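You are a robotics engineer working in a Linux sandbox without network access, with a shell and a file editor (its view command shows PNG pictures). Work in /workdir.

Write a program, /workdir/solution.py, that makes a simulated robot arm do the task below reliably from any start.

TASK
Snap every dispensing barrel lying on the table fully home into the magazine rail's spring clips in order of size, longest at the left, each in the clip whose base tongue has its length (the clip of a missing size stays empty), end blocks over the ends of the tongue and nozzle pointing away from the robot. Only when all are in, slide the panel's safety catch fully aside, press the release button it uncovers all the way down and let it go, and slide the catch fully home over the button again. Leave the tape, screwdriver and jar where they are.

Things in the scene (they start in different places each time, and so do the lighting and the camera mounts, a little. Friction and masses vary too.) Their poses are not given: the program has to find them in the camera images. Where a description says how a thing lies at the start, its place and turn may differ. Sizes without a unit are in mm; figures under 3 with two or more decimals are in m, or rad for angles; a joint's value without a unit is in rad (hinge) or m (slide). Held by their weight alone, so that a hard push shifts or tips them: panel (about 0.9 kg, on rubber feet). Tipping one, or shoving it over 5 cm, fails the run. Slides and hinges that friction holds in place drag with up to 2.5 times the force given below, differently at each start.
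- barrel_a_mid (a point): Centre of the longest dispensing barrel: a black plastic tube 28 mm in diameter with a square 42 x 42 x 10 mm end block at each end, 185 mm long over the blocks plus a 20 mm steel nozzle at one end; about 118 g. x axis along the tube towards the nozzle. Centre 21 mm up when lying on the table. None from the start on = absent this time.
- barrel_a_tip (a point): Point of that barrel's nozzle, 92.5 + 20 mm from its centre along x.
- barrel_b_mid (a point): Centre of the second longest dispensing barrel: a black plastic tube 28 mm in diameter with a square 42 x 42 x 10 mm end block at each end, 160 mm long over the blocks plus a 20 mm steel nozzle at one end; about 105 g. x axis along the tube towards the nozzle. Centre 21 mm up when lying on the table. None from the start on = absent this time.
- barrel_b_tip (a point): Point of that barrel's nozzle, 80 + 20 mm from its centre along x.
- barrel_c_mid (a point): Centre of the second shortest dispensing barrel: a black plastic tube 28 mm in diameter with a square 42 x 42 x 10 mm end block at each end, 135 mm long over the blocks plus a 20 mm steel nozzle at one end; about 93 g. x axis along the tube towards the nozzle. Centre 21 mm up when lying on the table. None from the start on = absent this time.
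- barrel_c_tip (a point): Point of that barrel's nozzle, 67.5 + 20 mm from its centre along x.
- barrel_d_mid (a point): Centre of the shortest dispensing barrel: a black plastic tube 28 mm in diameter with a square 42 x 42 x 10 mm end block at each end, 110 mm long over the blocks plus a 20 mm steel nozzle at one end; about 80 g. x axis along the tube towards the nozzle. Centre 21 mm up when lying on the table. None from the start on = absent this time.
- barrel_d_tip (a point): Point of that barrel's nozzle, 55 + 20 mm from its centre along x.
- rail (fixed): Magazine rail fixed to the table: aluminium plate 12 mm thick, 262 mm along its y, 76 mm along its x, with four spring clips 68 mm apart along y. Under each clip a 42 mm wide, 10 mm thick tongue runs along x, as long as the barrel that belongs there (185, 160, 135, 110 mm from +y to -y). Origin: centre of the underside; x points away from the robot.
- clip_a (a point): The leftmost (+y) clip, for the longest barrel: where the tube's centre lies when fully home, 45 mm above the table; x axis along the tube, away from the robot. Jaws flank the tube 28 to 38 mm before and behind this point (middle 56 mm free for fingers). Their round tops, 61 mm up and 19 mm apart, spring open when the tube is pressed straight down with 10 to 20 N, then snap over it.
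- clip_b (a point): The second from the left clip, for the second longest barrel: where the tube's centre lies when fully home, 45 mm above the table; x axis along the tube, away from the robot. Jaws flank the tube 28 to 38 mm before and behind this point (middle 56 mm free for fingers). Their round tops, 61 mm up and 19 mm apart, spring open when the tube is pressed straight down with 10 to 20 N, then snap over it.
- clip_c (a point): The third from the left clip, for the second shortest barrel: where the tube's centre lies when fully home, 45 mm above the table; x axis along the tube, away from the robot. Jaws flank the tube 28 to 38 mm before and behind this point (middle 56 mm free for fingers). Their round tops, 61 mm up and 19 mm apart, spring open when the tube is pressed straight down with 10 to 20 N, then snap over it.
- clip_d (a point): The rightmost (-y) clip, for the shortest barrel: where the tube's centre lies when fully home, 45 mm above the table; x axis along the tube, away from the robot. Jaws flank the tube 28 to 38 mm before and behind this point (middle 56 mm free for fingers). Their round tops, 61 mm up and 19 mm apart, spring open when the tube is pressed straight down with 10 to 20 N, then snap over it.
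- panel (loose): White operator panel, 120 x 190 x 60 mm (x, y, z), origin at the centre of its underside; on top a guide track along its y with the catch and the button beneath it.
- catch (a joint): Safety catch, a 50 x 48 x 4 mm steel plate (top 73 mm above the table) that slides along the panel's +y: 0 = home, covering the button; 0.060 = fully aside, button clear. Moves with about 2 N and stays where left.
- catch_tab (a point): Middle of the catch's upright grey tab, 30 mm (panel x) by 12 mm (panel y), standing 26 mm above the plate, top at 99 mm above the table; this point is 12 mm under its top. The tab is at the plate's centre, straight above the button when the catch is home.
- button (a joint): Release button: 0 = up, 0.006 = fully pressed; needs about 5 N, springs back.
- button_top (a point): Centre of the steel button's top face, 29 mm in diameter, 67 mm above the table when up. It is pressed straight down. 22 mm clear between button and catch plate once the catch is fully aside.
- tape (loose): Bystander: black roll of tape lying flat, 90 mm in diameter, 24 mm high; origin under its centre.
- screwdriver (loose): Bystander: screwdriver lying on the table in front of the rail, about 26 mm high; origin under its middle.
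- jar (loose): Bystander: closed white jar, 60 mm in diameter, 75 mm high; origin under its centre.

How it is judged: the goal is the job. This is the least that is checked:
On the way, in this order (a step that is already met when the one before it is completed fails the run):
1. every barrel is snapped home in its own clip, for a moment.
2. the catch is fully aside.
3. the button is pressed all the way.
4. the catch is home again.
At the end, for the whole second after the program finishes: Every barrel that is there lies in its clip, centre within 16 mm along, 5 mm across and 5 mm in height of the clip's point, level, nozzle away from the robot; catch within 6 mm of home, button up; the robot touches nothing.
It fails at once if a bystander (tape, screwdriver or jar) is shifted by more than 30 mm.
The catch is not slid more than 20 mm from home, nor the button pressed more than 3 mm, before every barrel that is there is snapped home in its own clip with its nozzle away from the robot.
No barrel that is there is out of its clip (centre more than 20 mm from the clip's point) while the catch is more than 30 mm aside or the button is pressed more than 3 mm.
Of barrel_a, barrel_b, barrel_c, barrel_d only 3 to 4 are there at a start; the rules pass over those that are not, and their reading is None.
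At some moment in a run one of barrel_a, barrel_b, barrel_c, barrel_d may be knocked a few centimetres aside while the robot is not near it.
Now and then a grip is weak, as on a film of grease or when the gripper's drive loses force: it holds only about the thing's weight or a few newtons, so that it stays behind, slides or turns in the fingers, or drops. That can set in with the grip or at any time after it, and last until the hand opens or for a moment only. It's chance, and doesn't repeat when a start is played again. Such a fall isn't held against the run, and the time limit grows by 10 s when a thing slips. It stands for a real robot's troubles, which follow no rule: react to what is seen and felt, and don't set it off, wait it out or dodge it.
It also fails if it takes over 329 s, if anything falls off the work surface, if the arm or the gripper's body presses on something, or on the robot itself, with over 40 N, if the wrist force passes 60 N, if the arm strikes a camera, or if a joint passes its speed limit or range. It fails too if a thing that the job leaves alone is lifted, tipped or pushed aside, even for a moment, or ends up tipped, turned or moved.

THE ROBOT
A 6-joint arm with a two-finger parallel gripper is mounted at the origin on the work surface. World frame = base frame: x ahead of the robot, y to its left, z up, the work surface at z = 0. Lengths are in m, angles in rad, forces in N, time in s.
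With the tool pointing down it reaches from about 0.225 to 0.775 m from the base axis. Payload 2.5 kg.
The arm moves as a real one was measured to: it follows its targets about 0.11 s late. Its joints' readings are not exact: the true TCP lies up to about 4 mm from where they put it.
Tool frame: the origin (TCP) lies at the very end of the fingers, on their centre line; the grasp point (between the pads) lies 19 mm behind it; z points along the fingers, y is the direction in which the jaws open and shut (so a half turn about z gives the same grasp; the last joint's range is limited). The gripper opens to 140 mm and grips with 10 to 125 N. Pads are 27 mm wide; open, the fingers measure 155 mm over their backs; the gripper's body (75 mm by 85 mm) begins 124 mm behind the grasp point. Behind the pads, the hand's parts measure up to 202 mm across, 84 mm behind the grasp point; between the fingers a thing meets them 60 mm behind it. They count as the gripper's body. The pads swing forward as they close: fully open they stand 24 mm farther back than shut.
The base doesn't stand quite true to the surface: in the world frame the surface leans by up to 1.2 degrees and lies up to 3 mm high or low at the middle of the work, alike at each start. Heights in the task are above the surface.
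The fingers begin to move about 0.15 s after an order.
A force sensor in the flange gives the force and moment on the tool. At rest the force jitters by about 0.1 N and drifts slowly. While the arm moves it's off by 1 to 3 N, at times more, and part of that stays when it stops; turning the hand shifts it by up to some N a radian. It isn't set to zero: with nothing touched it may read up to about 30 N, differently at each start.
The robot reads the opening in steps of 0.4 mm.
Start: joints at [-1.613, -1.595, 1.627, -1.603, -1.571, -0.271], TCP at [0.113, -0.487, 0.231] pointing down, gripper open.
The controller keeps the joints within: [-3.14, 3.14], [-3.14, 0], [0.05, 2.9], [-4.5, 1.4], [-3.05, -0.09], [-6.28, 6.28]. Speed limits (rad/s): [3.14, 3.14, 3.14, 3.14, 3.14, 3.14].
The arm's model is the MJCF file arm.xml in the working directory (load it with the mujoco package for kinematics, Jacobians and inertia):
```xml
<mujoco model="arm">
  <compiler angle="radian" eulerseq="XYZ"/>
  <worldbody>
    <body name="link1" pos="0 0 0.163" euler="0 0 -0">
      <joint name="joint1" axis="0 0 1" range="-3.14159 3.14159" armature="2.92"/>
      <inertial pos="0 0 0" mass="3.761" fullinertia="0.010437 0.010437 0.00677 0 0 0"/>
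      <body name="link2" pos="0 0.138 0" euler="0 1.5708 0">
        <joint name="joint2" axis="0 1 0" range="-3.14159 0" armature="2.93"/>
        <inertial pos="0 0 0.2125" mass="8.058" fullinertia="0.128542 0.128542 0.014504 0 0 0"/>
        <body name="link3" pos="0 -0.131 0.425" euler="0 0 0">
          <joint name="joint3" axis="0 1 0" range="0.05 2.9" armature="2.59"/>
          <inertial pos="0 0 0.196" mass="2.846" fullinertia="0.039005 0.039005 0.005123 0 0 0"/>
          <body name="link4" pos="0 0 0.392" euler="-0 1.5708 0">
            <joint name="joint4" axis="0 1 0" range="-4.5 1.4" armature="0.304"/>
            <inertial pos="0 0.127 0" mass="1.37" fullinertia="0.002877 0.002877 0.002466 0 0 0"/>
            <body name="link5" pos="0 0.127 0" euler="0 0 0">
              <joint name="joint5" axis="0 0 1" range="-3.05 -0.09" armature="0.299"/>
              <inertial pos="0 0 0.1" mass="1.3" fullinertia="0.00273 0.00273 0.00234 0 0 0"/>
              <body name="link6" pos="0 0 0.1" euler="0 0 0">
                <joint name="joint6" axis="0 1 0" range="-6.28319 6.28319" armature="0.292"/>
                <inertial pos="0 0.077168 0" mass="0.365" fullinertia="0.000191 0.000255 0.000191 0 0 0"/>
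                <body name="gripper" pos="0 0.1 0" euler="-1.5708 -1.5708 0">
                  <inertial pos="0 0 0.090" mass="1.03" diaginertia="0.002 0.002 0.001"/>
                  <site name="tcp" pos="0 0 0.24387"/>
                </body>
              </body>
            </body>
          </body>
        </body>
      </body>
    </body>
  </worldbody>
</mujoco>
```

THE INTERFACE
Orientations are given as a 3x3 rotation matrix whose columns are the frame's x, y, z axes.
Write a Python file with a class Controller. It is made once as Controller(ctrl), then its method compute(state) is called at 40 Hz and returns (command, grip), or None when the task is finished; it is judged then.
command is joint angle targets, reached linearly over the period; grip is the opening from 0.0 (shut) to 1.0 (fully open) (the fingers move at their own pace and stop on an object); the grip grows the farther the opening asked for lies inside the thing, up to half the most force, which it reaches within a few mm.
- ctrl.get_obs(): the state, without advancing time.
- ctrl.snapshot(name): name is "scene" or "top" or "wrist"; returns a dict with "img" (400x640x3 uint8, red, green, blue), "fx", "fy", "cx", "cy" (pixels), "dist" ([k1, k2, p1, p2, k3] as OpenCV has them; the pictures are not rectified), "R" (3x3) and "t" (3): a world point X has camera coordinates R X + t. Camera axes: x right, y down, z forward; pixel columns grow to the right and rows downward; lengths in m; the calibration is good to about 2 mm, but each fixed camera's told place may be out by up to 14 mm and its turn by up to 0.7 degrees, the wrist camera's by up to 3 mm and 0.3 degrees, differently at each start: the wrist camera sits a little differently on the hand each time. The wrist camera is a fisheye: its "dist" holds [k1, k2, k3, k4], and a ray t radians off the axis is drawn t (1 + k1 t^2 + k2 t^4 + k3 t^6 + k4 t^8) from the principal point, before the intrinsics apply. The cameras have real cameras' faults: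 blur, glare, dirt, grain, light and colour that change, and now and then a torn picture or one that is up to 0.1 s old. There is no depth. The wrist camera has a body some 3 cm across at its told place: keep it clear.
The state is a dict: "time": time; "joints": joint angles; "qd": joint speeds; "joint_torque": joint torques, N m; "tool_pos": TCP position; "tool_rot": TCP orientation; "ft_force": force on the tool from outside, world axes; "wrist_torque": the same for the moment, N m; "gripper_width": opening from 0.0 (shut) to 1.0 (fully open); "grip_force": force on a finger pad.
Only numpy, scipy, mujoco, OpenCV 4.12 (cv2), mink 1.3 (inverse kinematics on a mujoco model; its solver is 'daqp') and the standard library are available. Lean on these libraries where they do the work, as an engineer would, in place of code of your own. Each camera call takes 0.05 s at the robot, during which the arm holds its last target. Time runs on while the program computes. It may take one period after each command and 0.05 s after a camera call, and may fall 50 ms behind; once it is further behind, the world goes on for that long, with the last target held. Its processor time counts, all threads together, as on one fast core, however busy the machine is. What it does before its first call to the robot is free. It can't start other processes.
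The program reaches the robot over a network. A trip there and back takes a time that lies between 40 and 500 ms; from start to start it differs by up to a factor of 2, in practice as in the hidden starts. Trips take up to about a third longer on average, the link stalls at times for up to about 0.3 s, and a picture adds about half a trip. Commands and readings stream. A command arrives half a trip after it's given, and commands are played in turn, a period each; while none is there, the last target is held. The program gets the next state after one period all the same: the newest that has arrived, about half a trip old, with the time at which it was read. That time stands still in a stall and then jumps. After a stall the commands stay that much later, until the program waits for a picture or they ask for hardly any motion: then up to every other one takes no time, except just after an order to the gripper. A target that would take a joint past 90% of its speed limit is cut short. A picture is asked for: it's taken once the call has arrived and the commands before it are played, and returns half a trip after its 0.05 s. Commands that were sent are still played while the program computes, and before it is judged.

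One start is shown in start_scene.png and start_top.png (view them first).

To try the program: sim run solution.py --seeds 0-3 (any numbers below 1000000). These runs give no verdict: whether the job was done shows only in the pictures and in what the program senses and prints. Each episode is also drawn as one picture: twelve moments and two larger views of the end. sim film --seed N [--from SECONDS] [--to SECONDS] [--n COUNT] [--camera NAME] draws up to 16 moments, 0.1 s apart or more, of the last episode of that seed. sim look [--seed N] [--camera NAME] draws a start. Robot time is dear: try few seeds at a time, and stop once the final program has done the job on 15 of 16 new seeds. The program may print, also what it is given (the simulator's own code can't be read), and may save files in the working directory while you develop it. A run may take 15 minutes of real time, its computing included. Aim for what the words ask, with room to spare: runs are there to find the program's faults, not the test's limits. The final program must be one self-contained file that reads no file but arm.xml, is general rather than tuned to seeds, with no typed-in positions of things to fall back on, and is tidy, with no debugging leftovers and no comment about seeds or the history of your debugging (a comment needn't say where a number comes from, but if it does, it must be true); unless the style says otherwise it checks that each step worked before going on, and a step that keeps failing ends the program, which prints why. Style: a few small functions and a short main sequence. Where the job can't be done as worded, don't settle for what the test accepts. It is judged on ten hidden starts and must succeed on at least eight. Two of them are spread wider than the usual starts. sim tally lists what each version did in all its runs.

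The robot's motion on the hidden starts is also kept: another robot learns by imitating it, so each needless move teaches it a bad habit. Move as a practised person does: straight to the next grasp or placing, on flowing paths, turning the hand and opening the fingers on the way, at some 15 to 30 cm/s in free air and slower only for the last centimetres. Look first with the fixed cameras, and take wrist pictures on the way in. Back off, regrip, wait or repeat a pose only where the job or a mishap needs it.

```bash
cd /workdir; ls -la; sim --help; nproc; python -V
```

View /workdir/start_scene.png

View /workdir/start_top.png

```text
total 792
drwxr-xr-x  3 agent agent   4096 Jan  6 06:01 .
drwxr-xr-x 23 root  root    4096 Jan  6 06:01 ..
-rw-r--r--  1 agent agent   1910 Jan  1  1970 arm.xml
drwxr-xr-x  2 agent agent   4096 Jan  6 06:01 pics
-rw-r--r--  1 agent agent 336927 Jan  1  1970 start_scene.png
-rw-r--r--  1 agent agent 452027 Jan  1  1970 start_top.png
usage: sim [-h] {run,look,film,tally} ...

positional arguments:
  {run,look,film,tally}

options:
  -h, --help            show this help message and exit
4
Python 3.13.15
```

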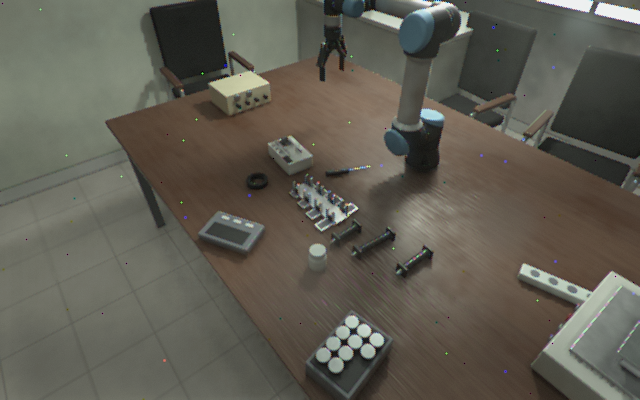

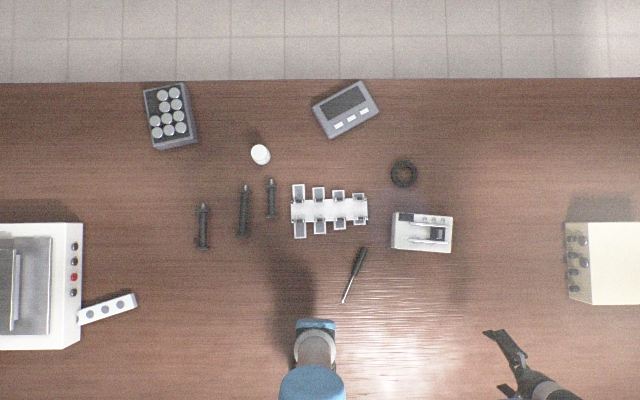

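```bash
cd /workdir; ls pics; for c in run look film tally; do sim $c --help; done; sim tally; python -c "import matplotlib" ; pip list 2>/dev/null
```

```text
usage: sim run [-h] [--seeds SEEDS] [--film] program

positional arguments:
  program

options:
  -h, --help     show this help message and exit
  --seeds SEEDS
  --film
usage: sim look [-h] [--seed SEED] [--camera CAMERA]

options:
  -h, --help       show this help message and exit
  --seed SEED
  --camera CAMERA
usage: sim film [-h] [--seed SEED] [--from START] [--to STOP] [--n N]
                [--camera CAMERA]

options:
  -h, --help       show this help message and exit
  --seed SEED
  --from START
  --to STOP
  --n N
  --camera CAMERA
usage: sim tally [-h] [program]

positional arguments:
  program

options:
  -h, --help  show this help message and exit
no runs yet
Traceback (most recent call last):
  File "<string>", line 1, in <module>
    import matplotlib
ModuleNotFoundError: No module named 'matplotlib'
```

```bash
cd /workdir; for s in 1 2 3; do sim look --seed $s --camera top; done; sim look --seed 1 --camera wrist; sim look --seed 1; ls pics
```

```text
picture: /workdir/pics/look_1.png
picture: /workdir/pics/look_2.png
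picture: /workdir/pics/look_3.png
picture: /workdir/pics/look_4.png
picture: /workdir/pics/look_5.png
look_1.png
look_2.png
look_3.png
look_4.png
look_5.png
```

View /workdir/pics/look_1.png

View /workdir/pics/look_2.png

View /workdir/pics/look_3.png

View /workdir/pics/look_4.png

View /workdir/pics/look_5.png

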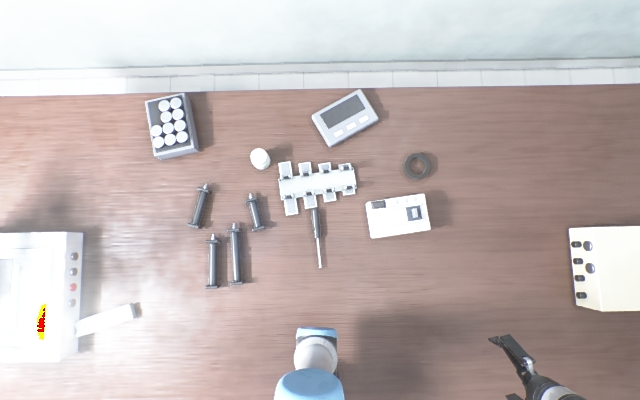

